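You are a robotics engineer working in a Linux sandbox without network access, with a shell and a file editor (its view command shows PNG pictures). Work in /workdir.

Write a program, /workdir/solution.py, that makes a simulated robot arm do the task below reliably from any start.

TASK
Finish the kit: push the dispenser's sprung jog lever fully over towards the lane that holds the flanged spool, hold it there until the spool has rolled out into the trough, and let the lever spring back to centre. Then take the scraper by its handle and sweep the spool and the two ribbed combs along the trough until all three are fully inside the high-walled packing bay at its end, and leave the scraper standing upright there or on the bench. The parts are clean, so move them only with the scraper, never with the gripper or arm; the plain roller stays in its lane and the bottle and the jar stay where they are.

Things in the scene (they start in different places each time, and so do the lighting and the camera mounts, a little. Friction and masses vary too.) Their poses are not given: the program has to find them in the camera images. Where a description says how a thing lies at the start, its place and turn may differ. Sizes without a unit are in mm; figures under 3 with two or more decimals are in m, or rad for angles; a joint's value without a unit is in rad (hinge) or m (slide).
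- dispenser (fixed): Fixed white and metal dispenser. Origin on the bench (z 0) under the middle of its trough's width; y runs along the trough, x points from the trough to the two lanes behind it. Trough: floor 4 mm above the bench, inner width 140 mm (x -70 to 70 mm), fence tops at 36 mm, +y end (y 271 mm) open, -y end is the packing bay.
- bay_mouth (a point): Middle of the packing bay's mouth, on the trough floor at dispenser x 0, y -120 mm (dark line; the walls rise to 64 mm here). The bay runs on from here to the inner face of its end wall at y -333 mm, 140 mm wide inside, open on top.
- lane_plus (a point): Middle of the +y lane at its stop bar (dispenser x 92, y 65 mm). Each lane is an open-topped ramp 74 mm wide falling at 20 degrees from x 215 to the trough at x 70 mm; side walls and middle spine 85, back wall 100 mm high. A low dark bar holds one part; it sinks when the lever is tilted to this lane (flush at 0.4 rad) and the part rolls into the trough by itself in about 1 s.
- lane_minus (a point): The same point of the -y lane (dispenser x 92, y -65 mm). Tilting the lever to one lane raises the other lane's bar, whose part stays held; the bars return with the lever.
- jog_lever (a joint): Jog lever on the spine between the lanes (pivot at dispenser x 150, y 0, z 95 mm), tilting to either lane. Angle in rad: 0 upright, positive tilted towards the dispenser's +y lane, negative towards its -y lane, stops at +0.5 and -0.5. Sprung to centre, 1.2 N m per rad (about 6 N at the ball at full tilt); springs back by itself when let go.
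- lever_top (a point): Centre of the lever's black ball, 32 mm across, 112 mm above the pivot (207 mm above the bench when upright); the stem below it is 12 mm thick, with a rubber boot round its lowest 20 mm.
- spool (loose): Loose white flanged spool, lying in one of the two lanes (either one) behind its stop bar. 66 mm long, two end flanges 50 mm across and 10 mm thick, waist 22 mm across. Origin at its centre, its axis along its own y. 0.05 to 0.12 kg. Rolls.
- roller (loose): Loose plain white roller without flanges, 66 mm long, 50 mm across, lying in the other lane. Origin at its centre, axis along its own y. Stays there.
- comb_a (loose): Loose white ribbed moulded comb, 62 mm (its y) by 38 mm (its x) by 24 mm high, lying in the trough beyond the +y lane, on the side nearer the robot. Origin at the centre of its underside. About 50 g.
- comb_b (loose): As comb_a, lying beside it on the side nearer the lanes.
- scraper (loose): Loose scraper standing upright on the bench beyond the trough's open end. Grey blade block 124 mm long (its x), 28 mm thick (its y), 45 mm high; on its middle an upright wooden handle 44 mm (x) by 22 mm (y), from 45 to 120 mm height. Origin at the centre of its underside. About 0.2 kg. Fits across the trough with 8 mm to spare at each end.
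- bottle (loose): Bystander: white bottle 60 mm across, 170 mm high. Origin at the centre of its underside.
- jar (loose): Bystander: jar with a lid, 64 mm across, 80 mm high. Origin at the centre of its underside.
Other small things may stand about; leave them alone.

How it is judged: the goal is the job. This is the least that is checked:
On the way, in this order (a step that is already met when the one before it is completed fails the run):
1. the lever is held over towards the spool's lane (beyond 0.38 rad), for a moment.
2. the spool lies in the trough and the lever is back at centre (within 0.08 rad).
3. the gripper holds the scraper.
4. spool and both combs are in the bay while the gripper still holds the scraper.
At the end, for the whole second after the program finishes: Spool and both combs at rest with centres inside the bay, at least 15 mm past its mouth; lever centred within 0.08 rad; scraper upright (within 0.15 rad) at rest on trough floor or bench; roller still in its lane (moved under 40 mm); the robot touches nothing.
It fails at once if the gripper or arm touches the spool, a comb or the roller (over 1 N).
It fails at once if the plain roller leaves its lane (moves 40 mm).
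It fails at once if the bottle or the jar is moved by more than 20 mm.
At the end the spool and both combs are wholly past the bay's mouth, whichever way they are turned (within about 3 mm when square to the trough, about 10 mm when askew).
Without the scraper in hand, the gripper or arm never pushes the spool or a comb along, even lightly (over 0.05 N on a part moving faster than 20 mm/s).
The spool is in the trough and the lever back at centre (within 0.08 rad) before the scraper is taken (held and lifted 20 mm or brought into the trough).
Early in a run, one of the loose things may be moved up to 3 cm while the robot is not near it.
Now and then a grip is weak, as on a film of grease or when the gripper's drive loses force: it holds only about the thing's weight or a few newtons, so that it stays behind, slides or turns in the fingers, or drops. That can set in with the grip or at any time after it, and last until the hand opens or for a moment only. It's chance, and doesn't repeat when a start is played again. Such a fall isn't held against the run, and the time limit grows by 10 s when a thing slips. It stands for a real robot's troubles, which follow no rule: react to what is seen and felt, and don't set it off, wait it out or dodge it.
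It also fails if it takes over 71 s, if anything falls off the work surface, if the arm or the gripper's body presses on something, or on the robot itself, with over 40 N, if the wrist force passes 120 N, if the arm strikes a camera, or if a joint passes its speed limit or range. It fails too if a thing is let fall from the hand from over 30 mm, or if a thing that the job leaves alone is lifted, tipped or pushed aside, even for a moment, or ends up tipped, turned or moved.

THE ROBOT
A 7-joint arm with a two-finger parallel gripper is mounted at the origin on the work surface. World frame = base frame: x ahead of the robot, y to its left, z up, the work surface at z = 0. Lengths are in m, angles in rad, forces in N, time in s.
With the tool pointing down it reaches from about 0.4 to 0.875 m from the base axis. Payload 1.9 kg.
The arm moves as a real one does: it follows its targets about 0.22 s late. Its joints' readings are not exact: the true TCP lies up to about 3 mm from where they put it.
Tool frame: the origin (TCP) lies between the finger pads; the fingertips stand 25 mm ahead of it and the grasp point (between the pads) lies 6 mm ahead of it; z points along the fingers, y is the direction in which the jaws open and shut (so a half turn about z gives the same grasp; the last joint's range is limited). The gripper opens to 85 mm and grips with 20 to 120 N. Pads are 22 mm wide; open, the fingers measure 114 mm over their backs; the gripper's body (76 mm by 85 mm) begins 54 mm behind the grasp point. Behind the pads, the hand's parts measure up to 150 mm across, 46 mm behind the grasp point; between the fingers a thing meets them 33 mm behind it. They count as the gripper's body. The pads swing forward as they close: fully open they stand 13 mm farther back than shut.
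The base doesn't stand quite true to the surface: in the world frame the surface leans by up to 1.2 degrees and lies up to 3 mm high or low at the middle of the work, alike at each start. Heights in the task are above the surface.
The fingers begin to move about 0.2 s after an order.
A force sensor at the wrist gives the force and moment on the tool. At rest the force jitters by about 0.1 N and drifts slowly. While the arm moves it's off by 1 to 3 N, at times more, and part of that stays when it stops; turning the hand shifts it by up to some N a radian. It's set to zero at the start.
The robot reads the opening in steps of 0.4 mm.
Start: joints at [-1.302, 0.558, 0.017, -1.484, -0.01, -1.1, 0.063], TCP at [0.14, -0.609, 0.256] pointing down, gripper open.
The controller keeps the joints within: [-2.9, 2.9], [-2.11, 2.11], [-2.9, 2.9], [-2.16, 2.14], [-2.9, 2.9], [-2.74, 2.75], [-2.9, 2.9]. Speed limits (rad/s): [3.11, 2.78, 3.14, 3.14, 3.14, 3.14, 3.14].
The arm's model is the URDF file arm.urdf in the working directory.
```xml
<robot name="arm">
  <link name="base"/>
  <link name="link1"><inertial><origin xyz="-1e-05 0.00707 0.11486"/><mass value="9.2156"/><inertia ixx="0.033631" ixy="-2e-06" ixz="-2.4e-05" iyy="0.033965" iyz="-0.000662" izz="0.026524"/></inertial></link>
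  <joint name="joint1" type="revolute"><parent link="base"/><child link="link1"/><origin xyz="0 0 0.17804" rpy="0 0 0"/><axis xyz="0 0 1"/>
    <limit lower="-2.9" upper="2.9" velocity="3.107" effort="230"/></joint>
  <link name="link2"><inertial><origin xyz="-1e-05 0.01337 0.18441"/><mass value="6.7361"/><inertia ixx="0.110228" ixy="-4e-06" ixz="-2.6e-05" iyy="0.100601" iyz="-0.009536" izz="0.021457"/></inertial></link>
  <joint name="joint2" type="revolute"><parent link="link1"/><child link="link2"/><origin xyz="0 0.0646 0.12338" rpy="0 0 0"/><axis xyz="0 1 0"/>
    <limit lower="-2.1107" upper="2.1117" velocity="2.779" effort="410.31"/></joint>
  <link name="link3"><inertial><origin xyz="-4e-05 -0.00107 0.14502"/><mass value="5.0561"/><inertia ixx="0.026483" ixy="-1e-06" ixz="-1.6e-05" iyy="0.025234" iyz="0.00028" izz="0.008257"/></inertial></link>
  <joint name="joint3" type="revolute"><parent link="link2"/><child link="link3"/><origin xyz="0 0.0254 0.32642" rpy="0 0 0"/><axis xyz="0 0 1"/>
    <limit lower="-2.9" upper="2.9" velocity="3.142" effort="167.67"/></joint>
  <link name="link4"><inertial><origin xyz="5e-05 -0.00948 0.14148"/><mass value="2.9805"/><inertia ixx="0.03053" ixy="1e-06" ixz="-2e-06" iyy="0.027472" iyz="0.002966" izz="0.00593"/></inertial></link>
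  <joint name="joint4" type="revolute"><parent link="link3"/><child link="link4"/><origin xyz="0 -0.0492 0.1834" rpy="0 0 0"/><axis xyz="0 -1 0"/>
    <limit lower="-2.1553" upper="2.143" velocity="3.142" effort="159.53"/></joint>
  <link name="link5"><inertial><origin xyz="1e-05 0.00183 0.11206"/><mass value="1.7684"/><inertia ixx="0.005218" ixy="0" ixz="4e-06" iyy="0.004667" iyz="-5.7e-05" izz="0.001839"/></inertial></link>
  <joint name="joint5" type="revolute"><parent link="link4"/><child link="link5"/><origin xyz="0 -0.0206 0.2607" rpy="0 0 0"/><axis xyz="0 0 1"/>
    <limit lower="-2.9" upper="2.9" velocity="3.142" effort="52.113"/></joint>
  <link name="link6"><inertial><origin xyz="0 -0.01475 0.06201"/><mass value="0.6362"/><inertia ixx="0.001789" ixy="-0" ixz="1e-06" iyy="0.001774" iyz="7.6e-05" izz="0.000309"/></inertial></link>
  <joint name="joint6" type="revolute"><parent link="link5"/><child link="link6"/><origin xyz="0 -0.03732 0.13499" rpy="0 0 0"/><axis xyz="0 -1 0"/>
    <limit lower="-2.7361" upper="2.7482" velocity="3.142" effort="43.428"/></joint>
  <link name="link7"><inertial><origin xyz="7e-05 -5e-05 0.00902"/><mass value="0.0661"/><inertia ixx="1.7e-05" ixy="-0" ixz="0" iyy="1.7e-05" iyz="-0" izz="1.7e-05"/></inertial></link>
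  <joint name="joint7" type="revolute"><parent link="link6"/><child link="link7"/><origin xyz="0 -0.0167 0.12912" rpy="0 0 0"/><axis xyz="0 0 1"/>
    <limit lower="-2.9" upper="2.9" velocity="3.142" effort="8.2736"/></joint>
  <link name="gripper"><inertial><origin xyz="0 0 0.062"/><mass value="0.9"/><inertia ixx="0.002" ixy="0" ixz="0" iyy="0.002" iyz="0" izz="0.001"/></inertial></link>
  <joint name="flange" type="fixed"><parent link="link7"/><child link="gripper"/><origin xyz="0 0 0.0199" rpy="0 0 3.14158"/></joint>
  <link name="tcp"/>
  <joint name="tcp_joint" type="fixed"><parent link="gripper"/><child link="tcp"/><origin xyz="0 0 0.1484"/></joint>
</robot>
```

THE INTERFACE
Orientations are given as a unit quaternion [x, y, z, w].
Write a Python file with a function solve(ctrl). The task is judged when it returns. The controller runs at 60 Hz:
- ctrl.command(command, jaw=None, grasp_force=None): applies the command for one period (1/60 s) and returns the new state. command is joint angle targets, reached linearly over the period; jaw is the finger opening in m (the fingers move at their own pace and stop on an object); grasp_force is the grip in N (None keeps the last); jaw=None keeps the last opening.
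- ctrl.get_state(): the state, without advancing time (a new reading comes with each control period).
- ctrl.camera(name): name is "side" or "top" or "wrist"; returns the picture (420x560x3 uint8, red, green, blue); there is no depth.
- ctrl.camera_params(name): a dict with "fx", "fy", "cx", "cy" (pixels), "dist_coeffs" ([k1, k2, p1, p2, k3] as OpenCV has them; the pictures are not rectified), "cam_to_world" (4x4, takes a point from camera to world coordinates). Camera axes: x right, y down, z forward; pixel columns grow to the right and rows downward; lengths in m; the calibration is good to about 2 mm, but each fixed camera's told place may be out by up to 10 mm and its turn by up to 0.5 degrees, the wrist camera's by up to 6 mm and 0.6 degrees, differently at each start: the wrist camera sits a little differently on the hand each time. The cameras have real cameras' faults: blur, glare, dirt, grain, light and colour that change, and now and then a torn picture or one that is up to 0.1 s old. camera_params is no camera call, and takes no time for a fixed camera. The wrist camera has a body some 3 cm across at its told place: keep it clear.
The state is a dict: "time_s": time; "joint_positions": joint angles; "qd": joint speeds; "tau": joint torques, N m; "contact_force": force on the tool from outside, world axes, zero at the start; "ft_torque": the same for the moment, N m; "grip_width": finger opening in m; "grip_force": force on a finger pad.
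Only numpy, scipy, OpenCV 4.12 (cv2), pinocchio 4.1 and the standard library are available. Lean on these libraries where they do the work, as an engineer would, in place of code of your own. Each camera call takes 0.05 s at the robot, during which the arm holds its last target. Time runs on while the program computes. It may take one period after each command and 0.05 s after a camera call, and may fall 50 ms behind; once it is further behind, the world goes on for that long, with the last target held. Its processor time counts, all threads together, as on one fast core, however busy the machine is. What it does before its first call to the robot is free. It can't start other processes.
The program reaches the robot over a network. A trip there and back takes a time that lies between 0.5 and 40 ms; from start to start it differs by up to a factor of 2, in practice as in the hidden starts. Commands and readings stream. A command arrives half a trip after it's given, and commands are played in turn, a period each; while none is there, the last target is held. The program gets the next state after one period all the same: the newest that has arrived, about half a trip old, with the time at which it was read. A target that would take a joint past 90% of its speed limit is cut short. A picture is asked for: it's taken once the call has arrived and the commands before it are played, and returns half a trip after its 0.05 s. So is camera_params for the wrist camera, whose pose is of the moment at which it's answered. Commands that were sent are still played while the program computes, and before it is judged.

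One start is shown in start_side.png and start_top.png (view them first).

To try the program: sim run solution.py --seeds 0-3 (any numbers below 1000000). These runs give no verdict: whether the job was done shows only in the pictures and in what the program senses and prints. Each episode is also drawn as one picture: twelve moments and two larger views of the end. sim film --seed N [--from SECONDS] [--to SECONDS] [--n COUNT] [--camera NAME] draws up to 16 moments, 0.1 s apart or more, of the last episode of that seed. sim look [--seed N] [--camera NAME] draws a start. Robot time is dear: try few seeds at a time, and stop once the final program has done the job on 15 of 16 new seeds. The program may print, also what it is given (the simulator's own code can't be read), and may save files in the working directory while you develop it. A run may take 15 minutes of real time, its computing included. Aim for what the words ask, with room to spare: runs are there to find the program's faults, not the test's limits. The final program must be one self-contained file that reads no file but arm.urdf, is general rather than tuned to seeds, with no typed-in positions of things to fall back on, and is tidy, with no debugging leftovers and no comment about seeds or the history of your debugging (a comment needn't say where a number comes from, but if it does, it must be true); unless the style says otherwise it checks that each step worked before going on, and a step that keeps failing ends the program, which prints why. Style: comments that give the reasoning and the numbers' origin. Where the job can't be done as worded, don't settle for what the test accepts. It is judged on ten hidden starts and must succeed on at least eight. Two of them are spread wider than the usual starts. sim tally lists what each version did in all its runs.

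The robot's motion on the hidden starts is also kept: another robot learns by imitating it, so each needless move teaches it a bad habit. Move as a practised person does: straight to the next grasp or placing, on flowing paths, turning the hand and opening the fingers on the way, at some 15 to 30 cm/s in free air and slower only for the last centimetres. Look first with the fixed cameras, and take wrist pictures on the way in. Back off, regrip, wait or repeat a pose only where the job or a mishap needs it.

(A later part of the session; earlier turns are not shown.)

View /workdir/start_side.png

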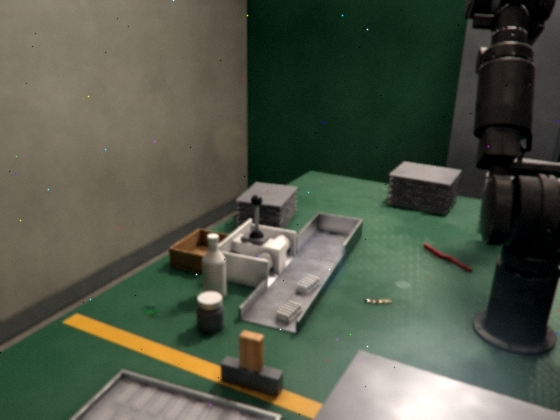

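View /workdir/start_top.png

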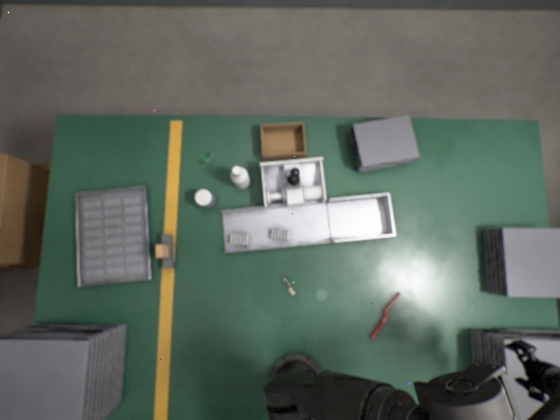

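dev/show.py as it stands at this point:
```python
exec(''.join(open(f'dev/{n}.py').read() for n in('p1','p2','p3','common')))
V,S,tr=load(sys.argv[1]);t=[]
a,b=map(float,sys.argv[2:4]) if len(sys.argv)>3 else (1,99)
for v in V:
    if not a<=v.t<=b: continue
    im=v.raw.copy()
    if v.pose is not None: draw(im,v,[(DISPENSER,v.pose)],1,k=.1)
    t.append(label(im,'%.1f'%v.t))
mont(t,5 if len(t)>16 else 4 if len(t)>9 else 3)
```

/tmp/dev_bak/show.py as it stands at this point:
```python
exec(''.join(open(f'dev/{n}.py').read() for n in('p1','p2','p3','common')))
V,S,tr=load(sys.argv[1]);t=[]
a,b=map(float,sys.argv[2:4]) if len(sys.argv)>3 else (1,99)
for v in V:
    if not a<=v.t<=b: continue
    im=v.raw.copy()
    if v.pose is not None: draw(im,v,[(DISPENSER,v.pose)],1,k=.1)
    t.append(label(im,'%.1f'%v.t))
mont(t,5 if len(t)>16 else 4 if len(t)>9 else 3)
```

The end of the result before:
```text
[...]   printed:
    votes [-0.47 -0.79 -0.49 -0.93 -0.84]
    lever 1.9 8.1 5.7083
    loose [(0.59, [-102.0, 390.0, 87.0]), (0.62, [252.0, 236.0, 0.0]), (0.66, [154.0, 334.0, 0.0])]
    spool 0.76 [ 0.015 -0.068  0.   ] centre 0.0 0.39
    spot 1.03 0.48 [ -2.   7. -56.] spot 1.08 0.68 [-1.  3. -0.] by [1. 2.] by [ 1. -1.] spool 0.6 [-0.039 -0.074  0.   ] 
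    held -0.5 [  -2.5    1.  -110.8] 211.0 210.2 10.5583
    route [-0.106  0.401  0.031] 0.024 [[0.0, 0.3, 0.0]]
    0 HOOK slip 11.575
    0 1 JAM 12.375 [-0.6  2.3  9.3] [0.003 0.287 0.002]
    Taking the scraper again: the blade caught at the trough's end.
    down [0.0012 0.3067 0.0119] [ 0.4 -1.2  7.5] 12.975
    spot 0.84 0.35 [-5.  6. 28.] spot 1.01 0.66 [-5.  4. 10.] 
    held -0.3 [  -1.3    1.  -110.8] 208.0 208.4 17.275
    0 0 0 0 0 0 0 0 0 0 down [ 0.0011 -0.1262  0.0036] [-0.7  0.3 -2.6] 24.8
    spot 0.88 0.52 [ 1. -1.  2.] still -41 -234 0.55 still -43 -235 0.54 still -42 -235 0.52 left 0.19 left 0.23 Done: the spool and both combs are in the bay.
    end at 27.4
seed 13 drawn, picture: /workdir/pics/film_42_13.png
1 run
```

```bash
cd /workdir; export OMP_NUM_THREADS=1; cat dev/jam.py; timeout 100 python - <<'E'
exec(open('solution.py').read()); exec(open('dev/common.py').read())
V,S,tr=load(12); trace(tr,19.3,20.2,2); print(); trace(tr,14.3,19.3,12);print(); trace(tr,23,26,8)
V,S,tr=load(13); print(); trace(tr,11.4,13.6,3)
E
python dev/show.py 12 18 34; cp pics/a.png pics/b.png; python dev/show.py 13 10 18
```

View /workdir/pics/b.png

View /workdir/pics/a.png

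```text
exec(''.join(open(f'dev/{n}.py').read() for n in('p1','p2','p3','common')))
g=lambda a:(255*(a/255)**np.clip(np.log(.45)/np.log(a.mean()/255),.5,1.6)).astype(np.uint8)
V,S,tr=load(sys.argv[1]);a,b=map(float,sys.argv[2:4])
mont([label(g(v.raw[60:380,200:]),'%.1f'%v.t) for v in V if a<v.t<b and v.name=='wrist'],5)
if len(sys.argv)>4: trace(tr,*map(float,sys.argv[4:6]),int(sys.argv[6]))
19.31 [ -2.1 -55.9 121.4  -0. ] [ -2.2 -30.5 121.9   0. ] [-0.   0.6 -2. ] 21.4 46.3 [12. -1. -1.]
19.34 [ -2.1 -59.6 121.4  -0. ] [ -2.3 -34.2 122.   -0.2] [ 0.4  1.3 -0.9] 21.4 46.6 [48. -1. -3.]
19.38 [ -2.1 -63.3 121.4  -0. ] [ -2.4 -37.8 122.   -0.2] [ 0.4  1.1 -0.4] 21.4 46.3 [17.  0.  1.]
19.41 [ -2.1 -66.9 121.4  -0. ] [ -2.5 -41.5 122.1  -0.3] [ 0.4  0.3 -0.9] 21.4 46.3 [12. -0.  0.]
19.44 [ -2.1 -74.3 121.4  -0. ] [ -2.7 -45.2 122.1  -0.4] [ 0.5  0.5 -1.1] 21.4 46.3 [12. -3.  1.]
19.56 [ -2.1 -81.6 121.4  -0. ] [ -3.5 -58.2 122.3  -0.5] [-0.2  0.2 -1.4] 21.4 46.3 [ 9. -2.  1.]
19.59 [ -2.1 -85.3 121.4  -0. ] [ -3.8 -61.9 122.4  -1.2] [-0.5 -0.2 -1.7] 21.4 46.3 [ 4. -3.  1.]
19.62 [ -2.1 -88.9 121.4  -0. ] [ -4.1 -65.1 122.4  -1.6] [ 0.  -0.1 -1.7] 21.4 46.3 [10. -5. -0.]
19.66 [ -2.1 -92.6 121.4  -0. ] [ -4.5 -68.1 122.3  -1.4] [ 0.1  0.1 -1.2] 21.4 46.3 [14. -9. -0.]
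19.69 [ -2.1 -96.1 121.4  -0. ] [ -4.9 -71.2 122.1  -1.1] [-0.3  0.6 -0.7] 21.4 46.3 [21.  7.  1.]
19.73 [ -2.1 -98.9 121.3  -0. ] [ -4.8 -74.5 122.1  -1. ] [-0.6  0.7 -0.4] 21.4 46.4 [23. 11. -1.]
19.76 [  -2.1 -100.9  121.1   -0. ] [ -4.3 -77.9 122.1  -0.8] [-0.3  0.5  0.2] 21.4 46.6 [30. 15. -3.]
19.79 [  -2.1 -102.3  120.9   -0. ] [ -3.8 -81.4 122.1  -0.8] [-0.3  0.4  1.3] 21.4 46.9 [37. 19. -4.]
19.82 [  -2.1 -103.4  120.7   -0. ] [ -3.4 -84.9 122.   -0.9] [-0.2  0.9  2.8] 21.4 47.2 [45. 24. -6.]
19.86 [  -2.1 -104.6  120.5   -0. ] [ -3.  -88.3 122.   -1.2] [-0.   1.8  4.8] 21.4 47.6 [59. 29. -7.]
19.89 [  -2.1 -105.7  120.3   -0. ] [ -2.7 -91.4 122.   -1.6] [-0.2  2.5  7.6] 21.4 48.0 [75. 34. -7.]
19.93 [  -2.3 -101.8  120.7   -0.6] [ -2.5 -94.2 121.9  -1.8] [-0.5  3.2 10.5] 21.4 48.4 [90. 35. -8.]
19.96 [ -2.6 -92.8 122.   -1.7] [ -2.3 -96.6 121.9  -2. ] [-0.4  3.9 13.2] 21.4 48.6 [100.  39.  -8.]
19.99 [ -2.6 -92.7 122.   -1.7] [ -2.1 -98.7 121.9  -2.1] [-0.2  4.5 15.4] 21.4 48.9 [109.  41.  -9.]
20.02 [ -2.6 -91.8 121.9  -1.6] [  -2.1 -100.4  121.9   -3. ] [-0.1  4.9 17. ] 21.4 48.9 [105.  40.  -8.]
20.06 [ -2.5 -89.9 121.9  -1.5] [  -2.  -100.9  121.9   -3.8] [-0.2  4.7 17.6] 21.4 48.9 [98. 35. -8.]
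20.09 [ -2.5 -87.  121.8  -1.3] [  -2.  -100.8  121.9   -3.7] [-0.4  4.  16.4] 21.4 48.7 [ 66.  35. -10.]
20.12 [ -2.4 -83.7 121.8  -1.1] [  -2.  -100.8  121.9   -3.7] [-0.5  3.6 15.5] 21.4 48.6 [65. 35. -8.]
20.16 [ -2.4 -80.4 121.7  -0.9] [  -2.  -100.6  121.9   -5.3] [-0.5  2.4 15.1] 21.4 48.2 [-5. 31. -0.]
20.19 [ -2.3 -77.  121.6  -0.7] [  -1.9 -100.   121.9   -6.5] [-0.5 -0.8 13.2] 21.4 47.8 [-115.   35.    5.]

14.31 [ -2.7 358.1 110.  774.7] [ -5.1 359.3 108.8 777.9] [-0.1 -0.1  0.1] 44.9 0.0 [-1. -4.  1.]
14.59 [ -2.7 358.1 110.1 774.8] [ -4.4 359.8 109.5 777.3] [-0.5  0.2 -0.3] 21.4 46.3 [ 0. -1.  0.]
14.79 [ -3.7 358.8 124.7 771.1] [ -4.  359.1 109.9 776.1] [-0.1  0.  -1.7] 21.4 46.3 [-0. -2. -1.]
14.99 [ -3.9 348.  133.3 621.3] [ -5.  358.  117.5 762.5] [-0.3 -0.8 -2.9] 21.4 46.3 [ 1. -0.  0.]
15.28 [ -3.1 325.4 133.4 321.9] [  0.6 349.5 135.6 582.5] [ 0.5  1.  -1.5] 21.4 46.3 [ 6. -4.  1.]
15.47 [ -2.4 307.7 133.1  89.1] [ -0.  332.  135.9 363.7] [-0.1  1.  -2.7] 21.4 46.2 [ 1. -0.  0.]
15.76 [ -2.1 300.8 123.2   0. ] [  1.4 309.9 134.3  79. ] [-0.4 -0.3 -1.4] 21.4 46.2 [-3. -2. -0.]
15.96 [ -2.1 290.9 121.4   0. ] [  1.3 304.  129.1  14.7] [-0.1  0.2 -1.2] 21.4 46.2 [ 4. -3.  1.]
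16.16 [ -2.1 278.9 121.4   0. ] [ -1.5 293.8 122.5  -0.2] [ 0.  -0.1 -1.5] 21.4 46.2 [2. 0. 0.]
16.44 [ -2.1 252.1 121.4   0. ] [ -2.4 274.1 120.5  -1. ] [ 0.2  0.1 -2.1] 21.4 46.2 [-4. -0.  2.]
16.64 [ -2.1 230.1 121.4   0. ] [ -2.2 256.1 121.7  -0.2] [-0.2  1.3 -1.4] 21.4 46.2 [ 2. -1.  1.]
16.84 [ -2.1 208.1 121.4   0. ] [ -2.2 234.4 121.5  -0.8] [-0.5 -0.3 -1.4] 21.4 46.2 [ 0. -2.  2.]
17.12 [ -2.1 178.7 121.4   0. ] [ -1.9 202.8 121.3  -0.7] [-0.5 -0.3 -1.7] 21.4 46.2 [ 0. -4.  1.]
17.32 [ -2.1 156.7 121.4   0. ] [ -2.  182.1 121.2   0.1] [-0.2  0.7 -2.2] 21.4 46.3 [ 8. -3.  1.]
17.52 [ -2.1 132.9 121.4   0. ] [ -1.9 160.2 121.4  -0.5] [-0.9  0.3 -1.5] 21.4 46.3 [ 9. -3.  1.]
17.81 [ -2.1 105.4 121.4   0. ] [ -1.9 130.5 121.4  -0.8] [-1.3 -0.5 -2.1] 21.4 46.3 [ 9. -1. -0.]
18.01 [ -2.1  83.4 121.4   0. ] [ -1.9 108.9 121.4  -0. ] [ 0.4 -0.1 -0.3] 21.4 46.3 [ 9. -2. -1.]
18.29 [ -2.1  54.1 121.4   0. ] [ -1.9  77.2 121.5   0.3] [ 0.5  0.2 -2. ] 21.4 46.3 [ 6. -3. -1.]
18.49 [ -2.1  32.1 121.4   0. ] [ -2.   57.1 121.6   0.7] [-0.3  1.  -1.9] 21.4 46.3 [ 8. -2.  3.]
18.69 [ -2.1  10.1 121.4   0. ] [ -2.   35.3 121.5   0.7] [-0.3  0.1 -1.7] 21.4 46.3 [13. -1.  0.]
18.98 [ -2.1 -19.3 121.4   0. ] [ -2.    3.9 121.6  -0.5] [ 0.4  0.7 -1.5] 21.4 46.3 [ 6. -2. -0.]
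19.18 [ -2.1 -41.3 121.4  -0. ] [ -2.  -15.9 121.8   0.4] [-0.8  1.  -1.4] 21.4 46.3 [12. -1. -0.]

23.01 [ 42.9 -68.  154.    0. ] [ 44.2 -67.6 157.3   1. ] [ 0.   0.1 -1.4] 20.7 107.3 [ 1. -2.  1.]
23.14 [ 42.9 -68.  152.6   0. ] [ 43.6 -67.6 155.5   1. ] [-0.6  0.  -1.3] 20.7 107.3 [ 2. -1.  2.]
23.27 [ 42.9 -68.  151.1   0. ] [ 43.3 -67.6 153.8   0.9] [-0.3  0.2 -1.4] 20.7 107.3 [ 3. -1.  0.]
23.41 [ 42.9 -68.  149.6   0. ] [ 43.2 -67.7 152.3   0.9] [-0.3  0.  -1.5] 20.7 107.3 [ 1. -2.  1.]
23.54 [ 42.9 -68.  148.2   0. ] [ 43.1 -67.7 150.8   0.9] [-0.1 -0.  -1.7] 20.7 107.3 [ 1. -1.  2.]
23.68 [ 42.9 -68.  146.7   0. ] [ 43.  -67.6 149.3   0.5] [-0.1 -0.2 -1.9] 20.7 107.3 [-4. -2.  1.]
23.81 [ 42.9 -68.  145.2   0. ] [ 43.  -67.3 147.7  -0.3] [-0.   0.  -1.8] 20.7 107.3 [-1. -1. -1.]
23.94 [ 42.9 -68.  143.8   0. ] [ 43.  -67.4 146.3  -0.3] [-0.   0.3 -1.5] 20.7 107.3 [-0. -2.  0.]
24.07 [ 42.9 -68.  142.3   0. ] [ 42.9 -67.4 144.8  -0.4] [-0.2  0.2 -1.7] 20.7 107.3 [-0. -1.  1.]
24.21 [ 42.9 -68.  140.8   0. ] [ 42.9 -67.4 143.3  -0.4] [-0.4  0.1 -1.6] 20.7 107.3 [-2. -1.  1.]
24.34 [ 42.9 -68.  139.4   0. ] [ 42.9 -67.4 141.9  -0.4] [-0.4 -0.1 -1.4] 20.7 107.3 [ 1. -1. -0.]
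24.48 [ 42.9 -68.  137.9   0. ] [ 42.9 -67.5 140.4  -0.5] [-0.3 -0.  -1.4] 20.7 107.3 [ 2. -1. -1.]
24.61 [ 42.9 -68.  136.4   0. ] [ 42.9 -67.5 138.9  -0.5] [-0.2 -0.1 -1.3] 20.7 107.3 [ 1. -2. -0.]
24.74 [ 42.9 -68.  135.    0. ] [ 42.9 -67.5 137.5  -0.5] [-0.1 -0.  -0.9] 20.7 107.3 [ 0. -4. -0.]
24.88 [ 42.9 -68.  133.6   0. ] [ 43.  -67.6 136.1  -0.6] [-0.4  0.4 -0.7] 20.7 107.3 [  1. -10.   2.]
25.01 [ 42.8 -68.  133.4   0. ] [ 43.1 -67.7 134.7  -0.8] [ 0.1  0.5 -0.6] 20.7 107.4 [ 11. -10.   1.]
25.14 [ 39.2 -68.  133.4   0. ] [ 42.8 -68.3 133.8  -1.6] [-0.2  0.1 -0. ] 20.7 107.5 [  3. -19.   1.]
25.27 [ 33.9 -68.  133.4   0. ] [ 41.3 -68.3 132.5  -1.7] [0.2 0.2 0.8] 20.7 107.6 [  1. -31.   1.]
25.41 [ 28.6 -68.  133.3   0. ] [ 36.6 -68.2 129.9  -1.2] [ 1.1 -0.2  1.6] 20.7 107.8 [  7. -39.   2.]
25.54 [ 23.2 -68.  133.3   0. ] [ 31.7 -68.7 131.   -1.7] [-0.3 -0.1  1.6] 20.7 107.8 [  1. -26.   1.]
25.68 [ 17.9 -68.  133.2   0. ] [ 26.9 -68.6 132.6  -1.4] [0.1 0.4 0.8] 20.7 107.8 [ -0. -23.   2.]
25.81 [ 12.6 -68.  133.1   0. ] [ 21.6 -68.5 133.1  -1. ] [-0.4  0.1 -0.5] 20.7 107.7 [ 2. -3.  1.]
25.94 [  7.2 -68.  133.    0. ] [ 16.3 -68.4 133.   -0.8] [-0.6  0.7 -1.4] 20.7 107.6 [-1. -2.  1.]

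11.41 [-29.8 329.7 134.8   9.4] [-64.2 362.3 135.5  21. ] [ 1.2 -0.5 -1.9] 21.4 44.0 [ 1. -0. -2.]
11.46 [-22.6 322.8 134.8   7.3] [-56.9 355.7 136.6  18.5] [ 1.1  0.2 -1.4] 21.4 44.0 [ 1. -0. -2.]
11.51 [-15.4 315.9 134.8   5.2] [-49.5 349.1 137.5  16.2] [ 0.2  0.5 -2.4] 21.4 44.0 [ 0. -0. -1.]
11.56 [ -8.8 309.7 134.5   3.3] [-42.3 342.3 137.9  14. ] [ 0.   0.4 -2. ] 21.4 44.0 [-1.  1.  1.]
11.61 [ -3.6 304.7 133.8   1.8] [-35.1 335.5 138.   11.9] [ 0.4  0.3 -2.2] 22.0 44.0 [-1. -0. -1.]
11.74 [  1.9 299.6 130.5   0.2] [-16.6 317.8 137.4   5.8] [ 0.4 -0.3 -3.1] 22.0 44.0 [-2. -4.  0.]
11.79 [  2.5 299.  127.3   0. ] [-11.  312.1 136.4   3.6] [ 0.7  0.5 -2.1] 22.0 44.0 [-5. -8.  0.]
11.84 [  2.5 298.9 124.8   0. ] [ -6.6 307.7 135.2   2. ] [ 0.8  0.  -0.8] 22.0 44.0 [-5. -3.  1.]
11.89 [  2.5 297.7 123.2   0. ] [ -3.5 304.5 133.5   1. ] [ 1.4  1.4 -0.2] 22.0 44.0 [88. -9. -1.]
11.94 [  2.5 295.2 122.8   0. ] [ -2.  302.3 131.4  -0.3] [1.4 0.9 0.6] 22.0 44.0 [-11.   5.  -2.]
11.99 [  2.5 292.2 122.8   0. ] [ -1.4 300.3 129.   -0.1] [ 1.1 -1.   0.1] 22.0 44.0 [-7.  0. -1.]
12.04 [  2.5 289.2 122.8   0. ] [ -0.6 299.1 126.8   0.5] [ 0.4 -0.8 -0.7] 22.0 44.0 [0. 1. 0.]
12.09 [  2.5 286.2 122.8   0. ] [  0.8 298.3 125.4   1.1] [ 0.1 -0.2 -0.6] 22.0 44.0 [8. 3. 0.]
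12.14 [  2.5 283.2 122.8   0. ] [  2.3 297.2 124.8   1.6] [ 0.1  0.5 -0.2] 22.0 44.0 [ 7.  7. -0.]
12.19 [  2.5 280.2 122.8   0. ] [  4.  295.8 124.8   1.9] [0.3 0.7 0.3] 22.0 44.0 [ 6.  6. -0.]
12.24 [  2.5 277.1 122.8   0. ] [  5.4 293.9 124.6   1.9] [0.2 1.1 0.9] 22.0 44.0 [14.  6. -2.]
12.38 [  2.5 268.7 122.8  -0. ] [  5.9 286.2 123.2   1.8] [-0.6  2.3  9.3] 22.0 44.0 [166.  56.  -7.]
12.43 [  5.9 286.2 123.2   1.8] [  6.4 283.1 123.4   2. ] [-0.8  5.3 20. ] 22.0 44.0 [100.   3.  -2.]
12.47 [  5.8 286.7 123.2   1.8] [  6.4 280.2 123.5   1.5] [ 0.6  4.5 15.6] 22.0 44.0 [122.   8.  -5.]
12.53 [  5.5 289.1 123.1   1.6] [  6.5 279.  123.5   0.3] [ 0.5  2.5 12.3] 22.0 44.0 [57. 12. -0.]
12.57 [  5.  293.6 123.1   1.3] [  6.5 279.  123.6   0.4] [ 0.7  2.2 10.1] 22.0 44.0 [57.  8. -1.]
12.62 [  4.3 298.6 123.    1. ] [  6.5 279.2 123.6  -0.7] [ 0.9  1.8 10.4] 22.0 44.0 [ 45. -15.   0.]
12.68 [  3.7 303.6 122.9   0.6] [  6.5 280.5 123.6  -2.6] [1.9 0.5 7.5] 22.0 44.0 [  7. -24.  -3.]
12.72 [  3.1 308.4 122.9   0.3] [  6.1 282.9 123.4  -4. ] [ 1.  -0.1  0.8] 22.0 44.0 [-1. -7. -0.]
12.78 [  2.7 311.9 122.8   0.1] [  5.6 286.8 123.1  -4.6] [ 0.4  0.4 -0.2] 22.0 44.0 [ 0. -2. -1.]
12.82 [  2.5 313.1 122.8   0. ] [  5.3 291.6 122.9  -4.2] [0.7 0.6 0.1] 22.0 44.0 [-17.  -3.  -0.]
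12.88 [  2.5 313.1 122.8  -0. ] [  4.8 296.9 122.7  -3.1] [1.3 0.1 1. ] 22.0 44.0 [-16. -12.  -0.]
12.93 [  2.5 313.1 122.6  -0. ] [  4.2 301.8 122.7  -1.7] [ 1.2 -1.4  4.2] 22.0 44.0 [-43.  -5.   2.]
12.97 [  4.2 301.8 122.7  -1.7] [  3.8 305.7 122.7  -0.3] [ 0.9 -0.9  7.3] 22.0 44.0 [-66.  -7.  -0.]
13.03 [  4.2 301.8 122.7  -1.7] [  3.4 308.5 122.7   1. ] [ 0.7 -1.4  7.5] 23.2 6.0 [-61. -11.   0.]
13.07 [  4.2 301.8 122.7  -1.7] [  3.3 309.1 122.6   1.8] [ 0.7 -2.1  8.9] 23.2 6.0 [-59.  -5.   1.]
13.12 [  4.2 301.8 122.7  -1.7] [  3.3 309.1 122.7   1.8] [ 0.7 -2.6  8.6] 23.2 6.1 [-55.  -8.   2.]
13.18 [  4.2 301.8 122.7  -1.7] [  3.3 309.1 122.7   2.3] [ 0.4 -2.3  8.3] 23.2 5.9 [-54.   3.   2.]
13.22 [  4.2 301.8 122.7  -1.7] [  3.4 308.8 122.5   3.4] [ 0.  -1.1  4.2] 25.6 0.0 [3. 2. 1.]
13.43 [  4.2 301.8 122.7  -1.7] [  5.  306.2 122.6   2.6] [ 0.3 -0.2  0.1] 51.9 0.0 [ 0. -1. -0.]
13.47 [  4.2 301.8 123.4  -1.7] [  4.9 305.3 122.4   1.8] [ 0.4 -0.1 -0.2] 51.9 0.0 [-0. -1. -1.]
13.53 [  4.2 301.8 126.1  -1.7] [  4.6 304.3 122.    1.1] [ 0.1 -0.3 -0. ] 51.9 0.0 [0. 1. 0.]
13.57 [  4.2 301.8 131.3  -1.7] [  4.3 303.5 121.7   0.5] [ 0.3 -0.3 -0.2] 51.9 0.0 [-2.  1.  0.]
```

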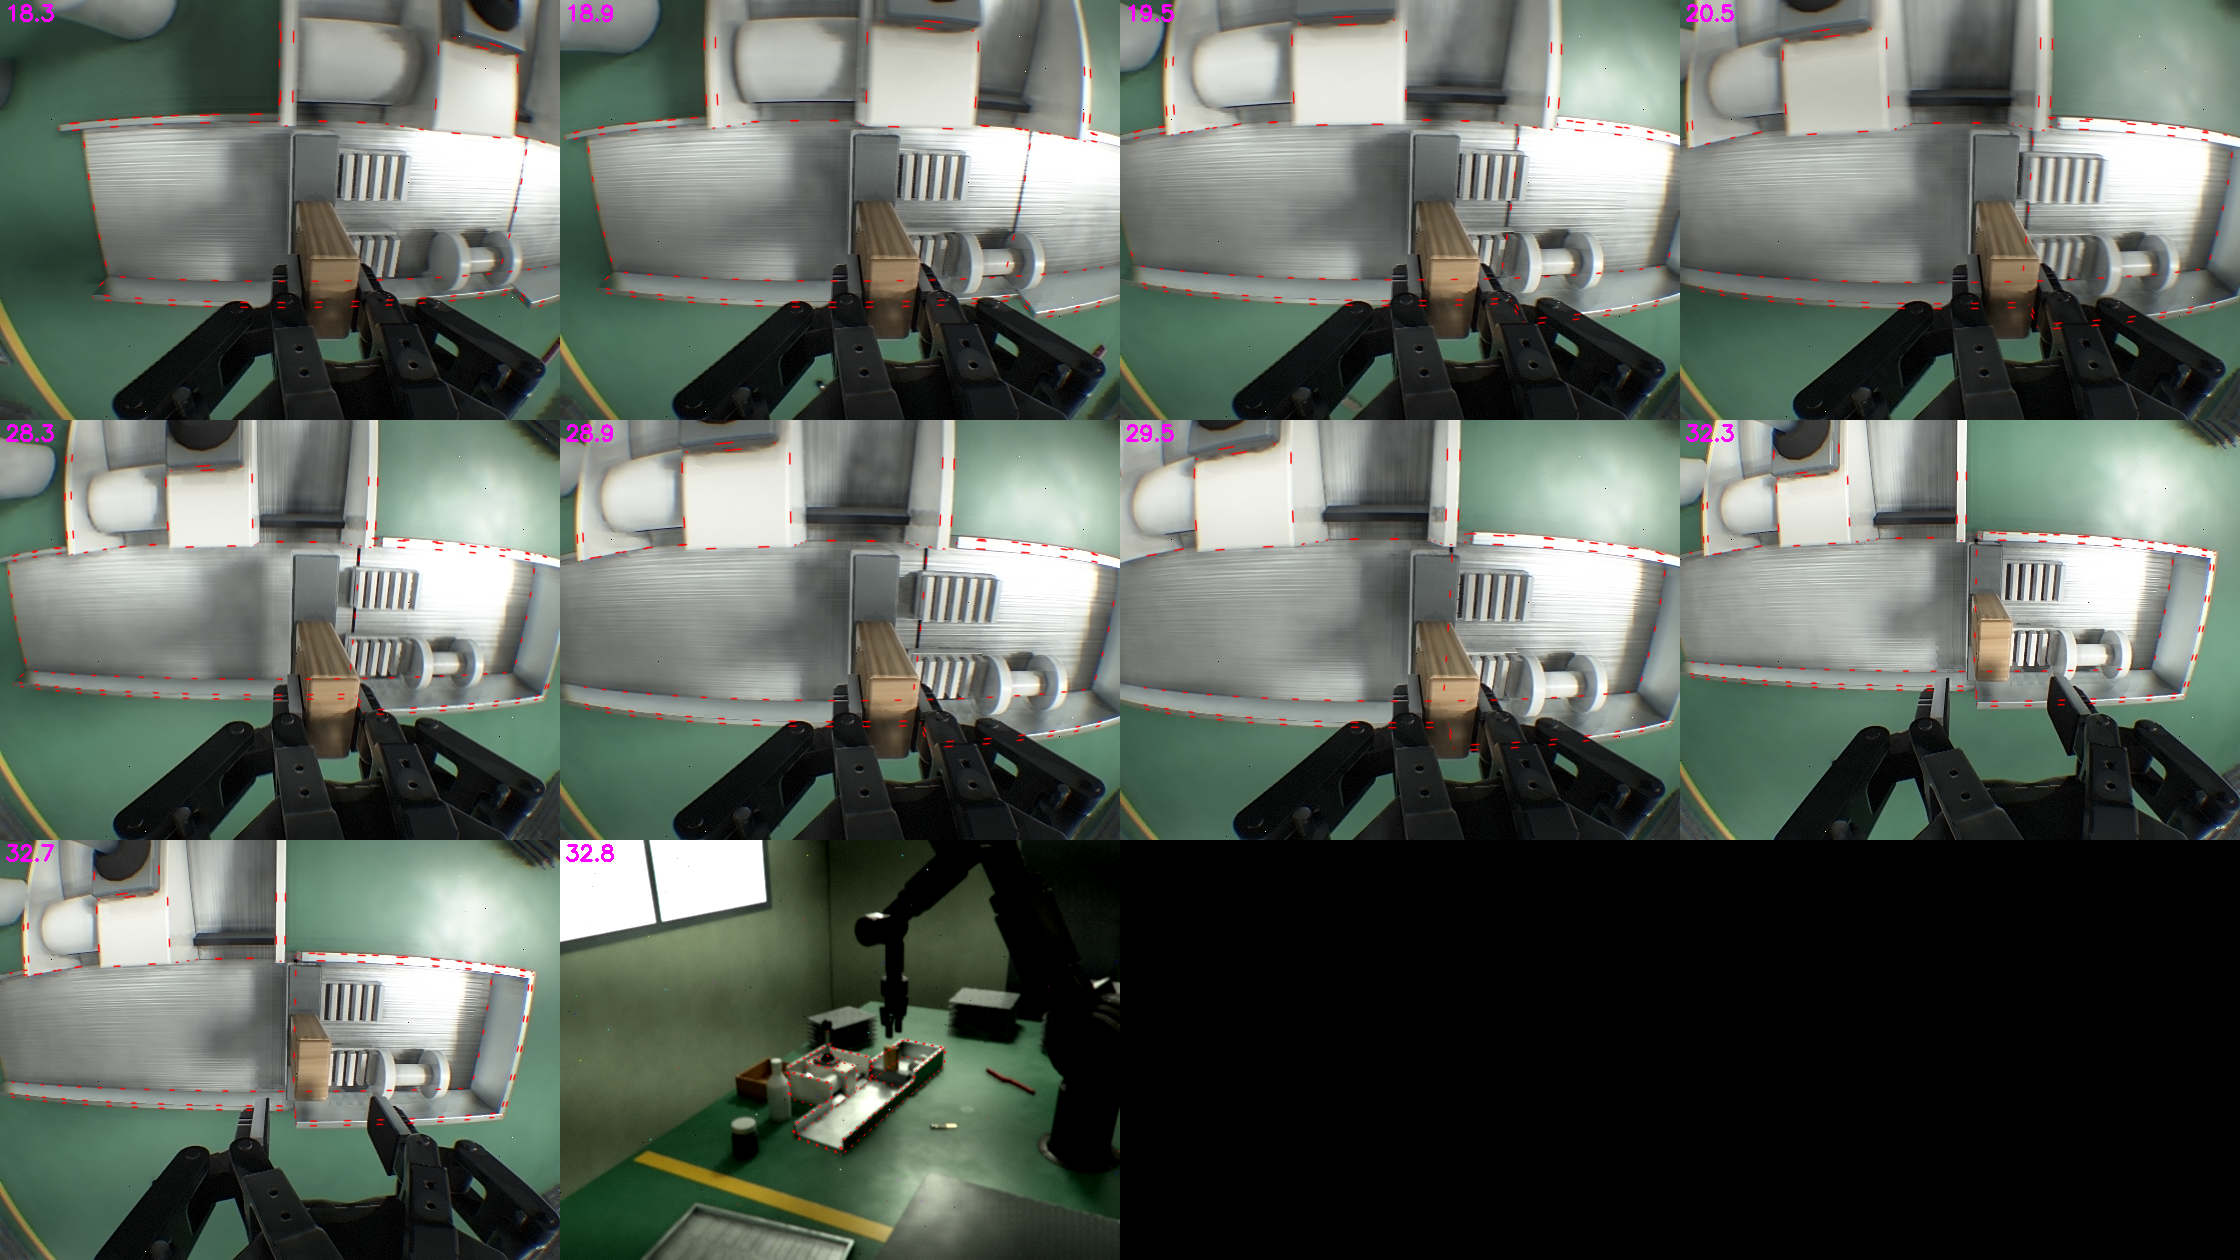

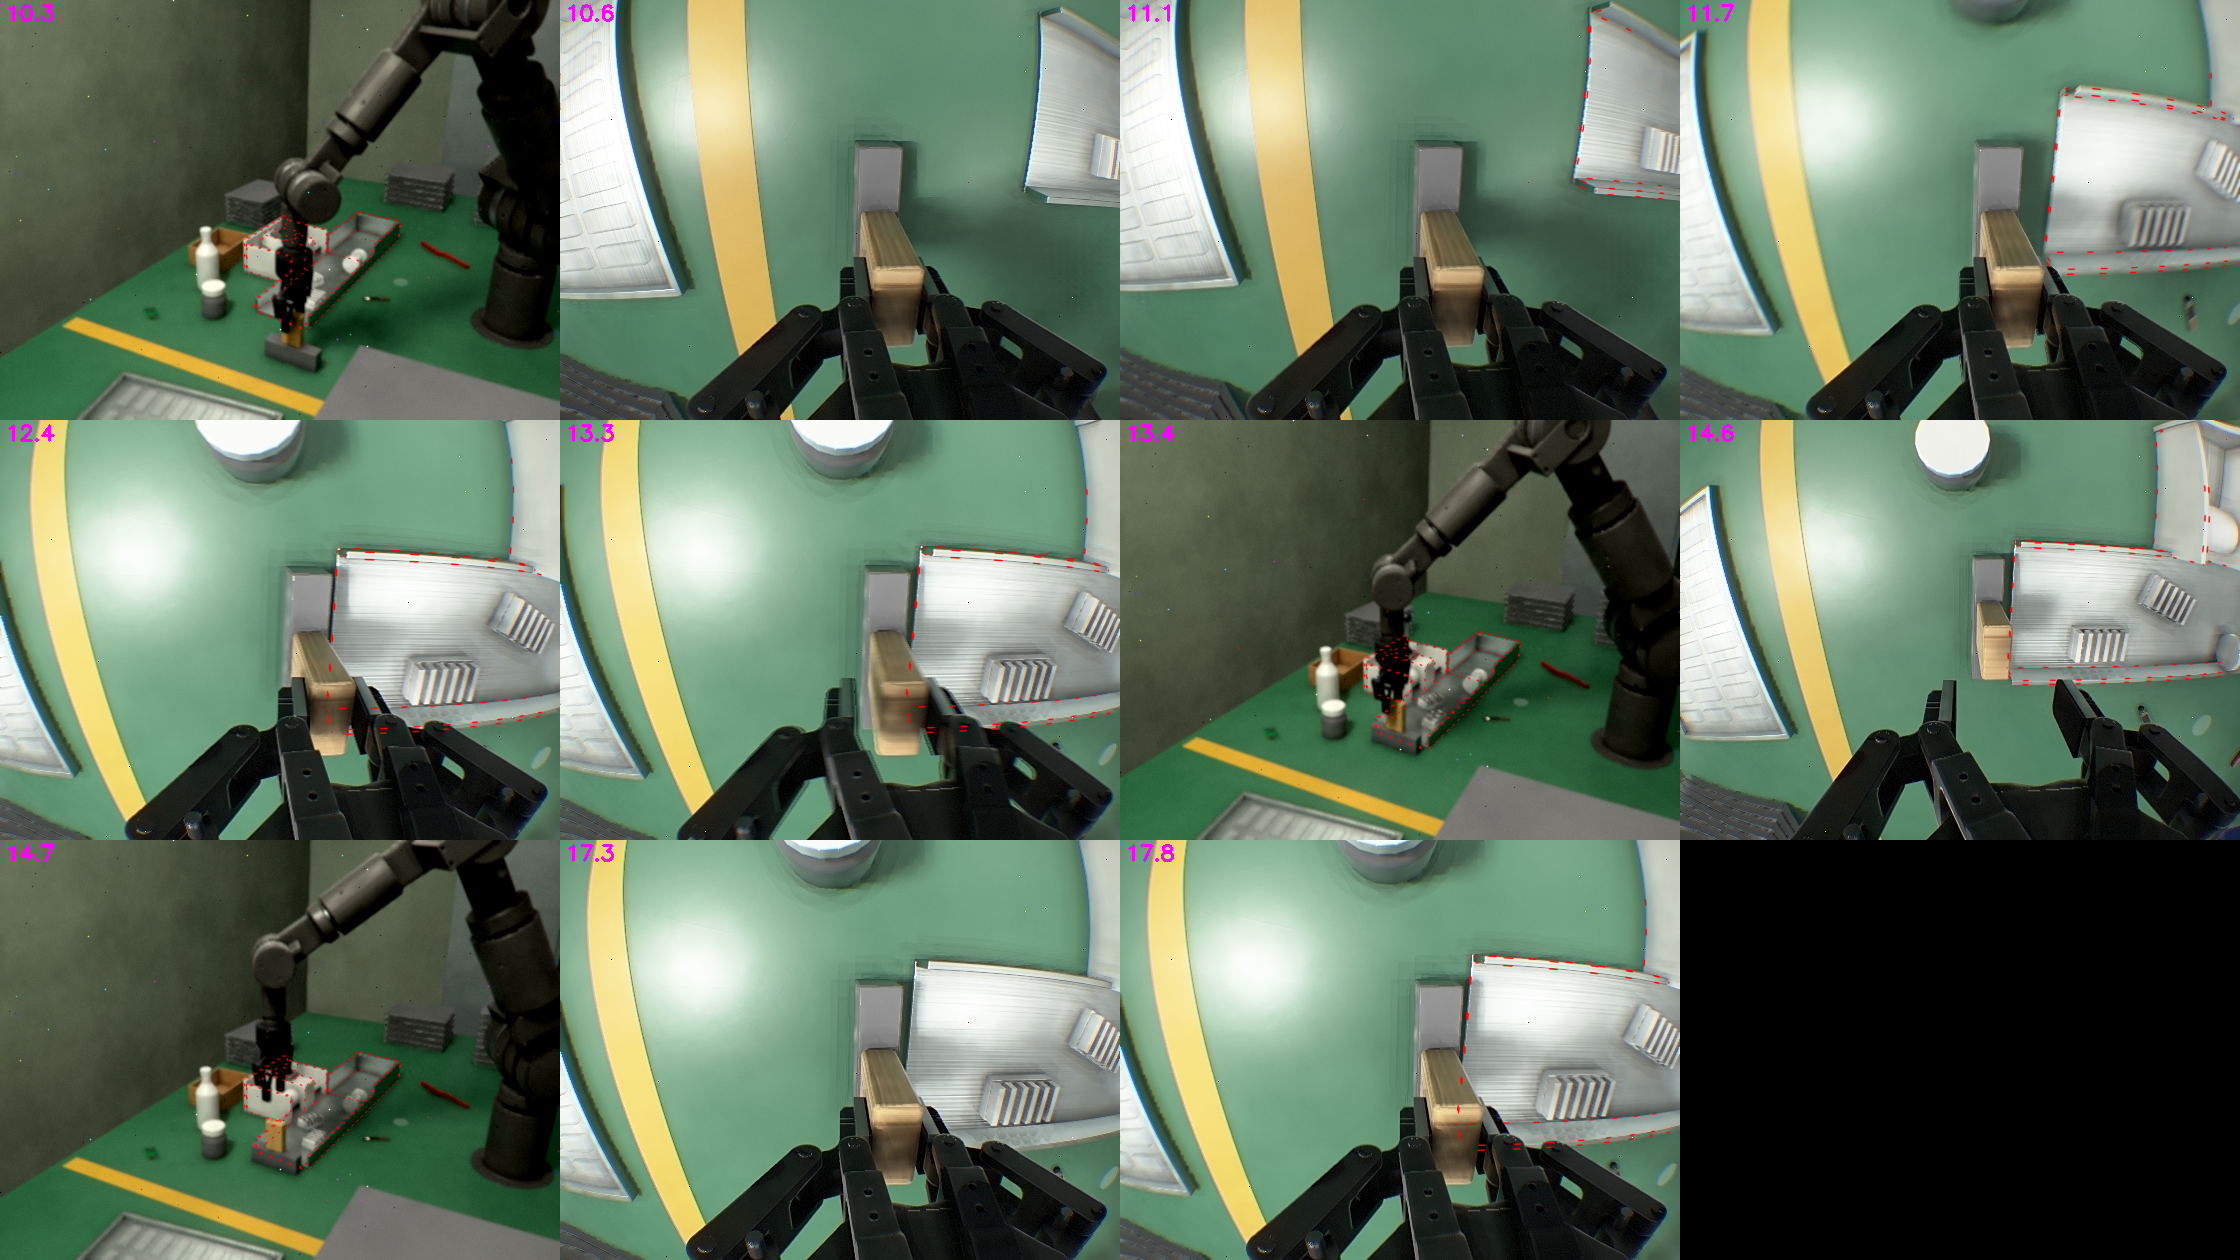

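```bash
cd /workdir; export OMP_NUM_THREADS=1; timeout 200 python - <<'E'
exec(open('solution.py').read()); exec(open('dev/common.py').read())
T=[]
for sd,ts in ((12,(16.2,16.9,20.5,28.3)),(13,(17.8,18.4,19.0,12.4)),(9,(11.5,12.1,12.7,13.3))):
    V,S,tr=load(sd); W=[v for v in V if v.name=='wrist' and v.pose is not None]
    for t in ts:
        v=min(W,key=lambda v:abs(v.t-t)); yb=tr[abs(tr[:,0]-v.t).argmin(),6]
        sc,p=best_places([v],COMB,around(0,.05,.003),np.arange(yb-.2,yb-.04,.003),half_turn(24),FLOOR)[0]
        P=v.pose@frame(p[0],p[1],FLOOR,p[2]); u=v.project(P[None,:3,3])[0][0].astype(int)
        im=zoom(v.raw,5); 
        im2=im.copy(); draw(im2,v,[(COMB,P)],5,k=.15)
        pad=lambda i:np.pad(i,((300,300),(300,300),(0,0)))[u[1]*5+60:u[1]*5+540,u[0]*5+50:u[0]*5+570]
        T.append(pad(im2))
mont(T,4)
E
```

View /workdir/pics/a.png

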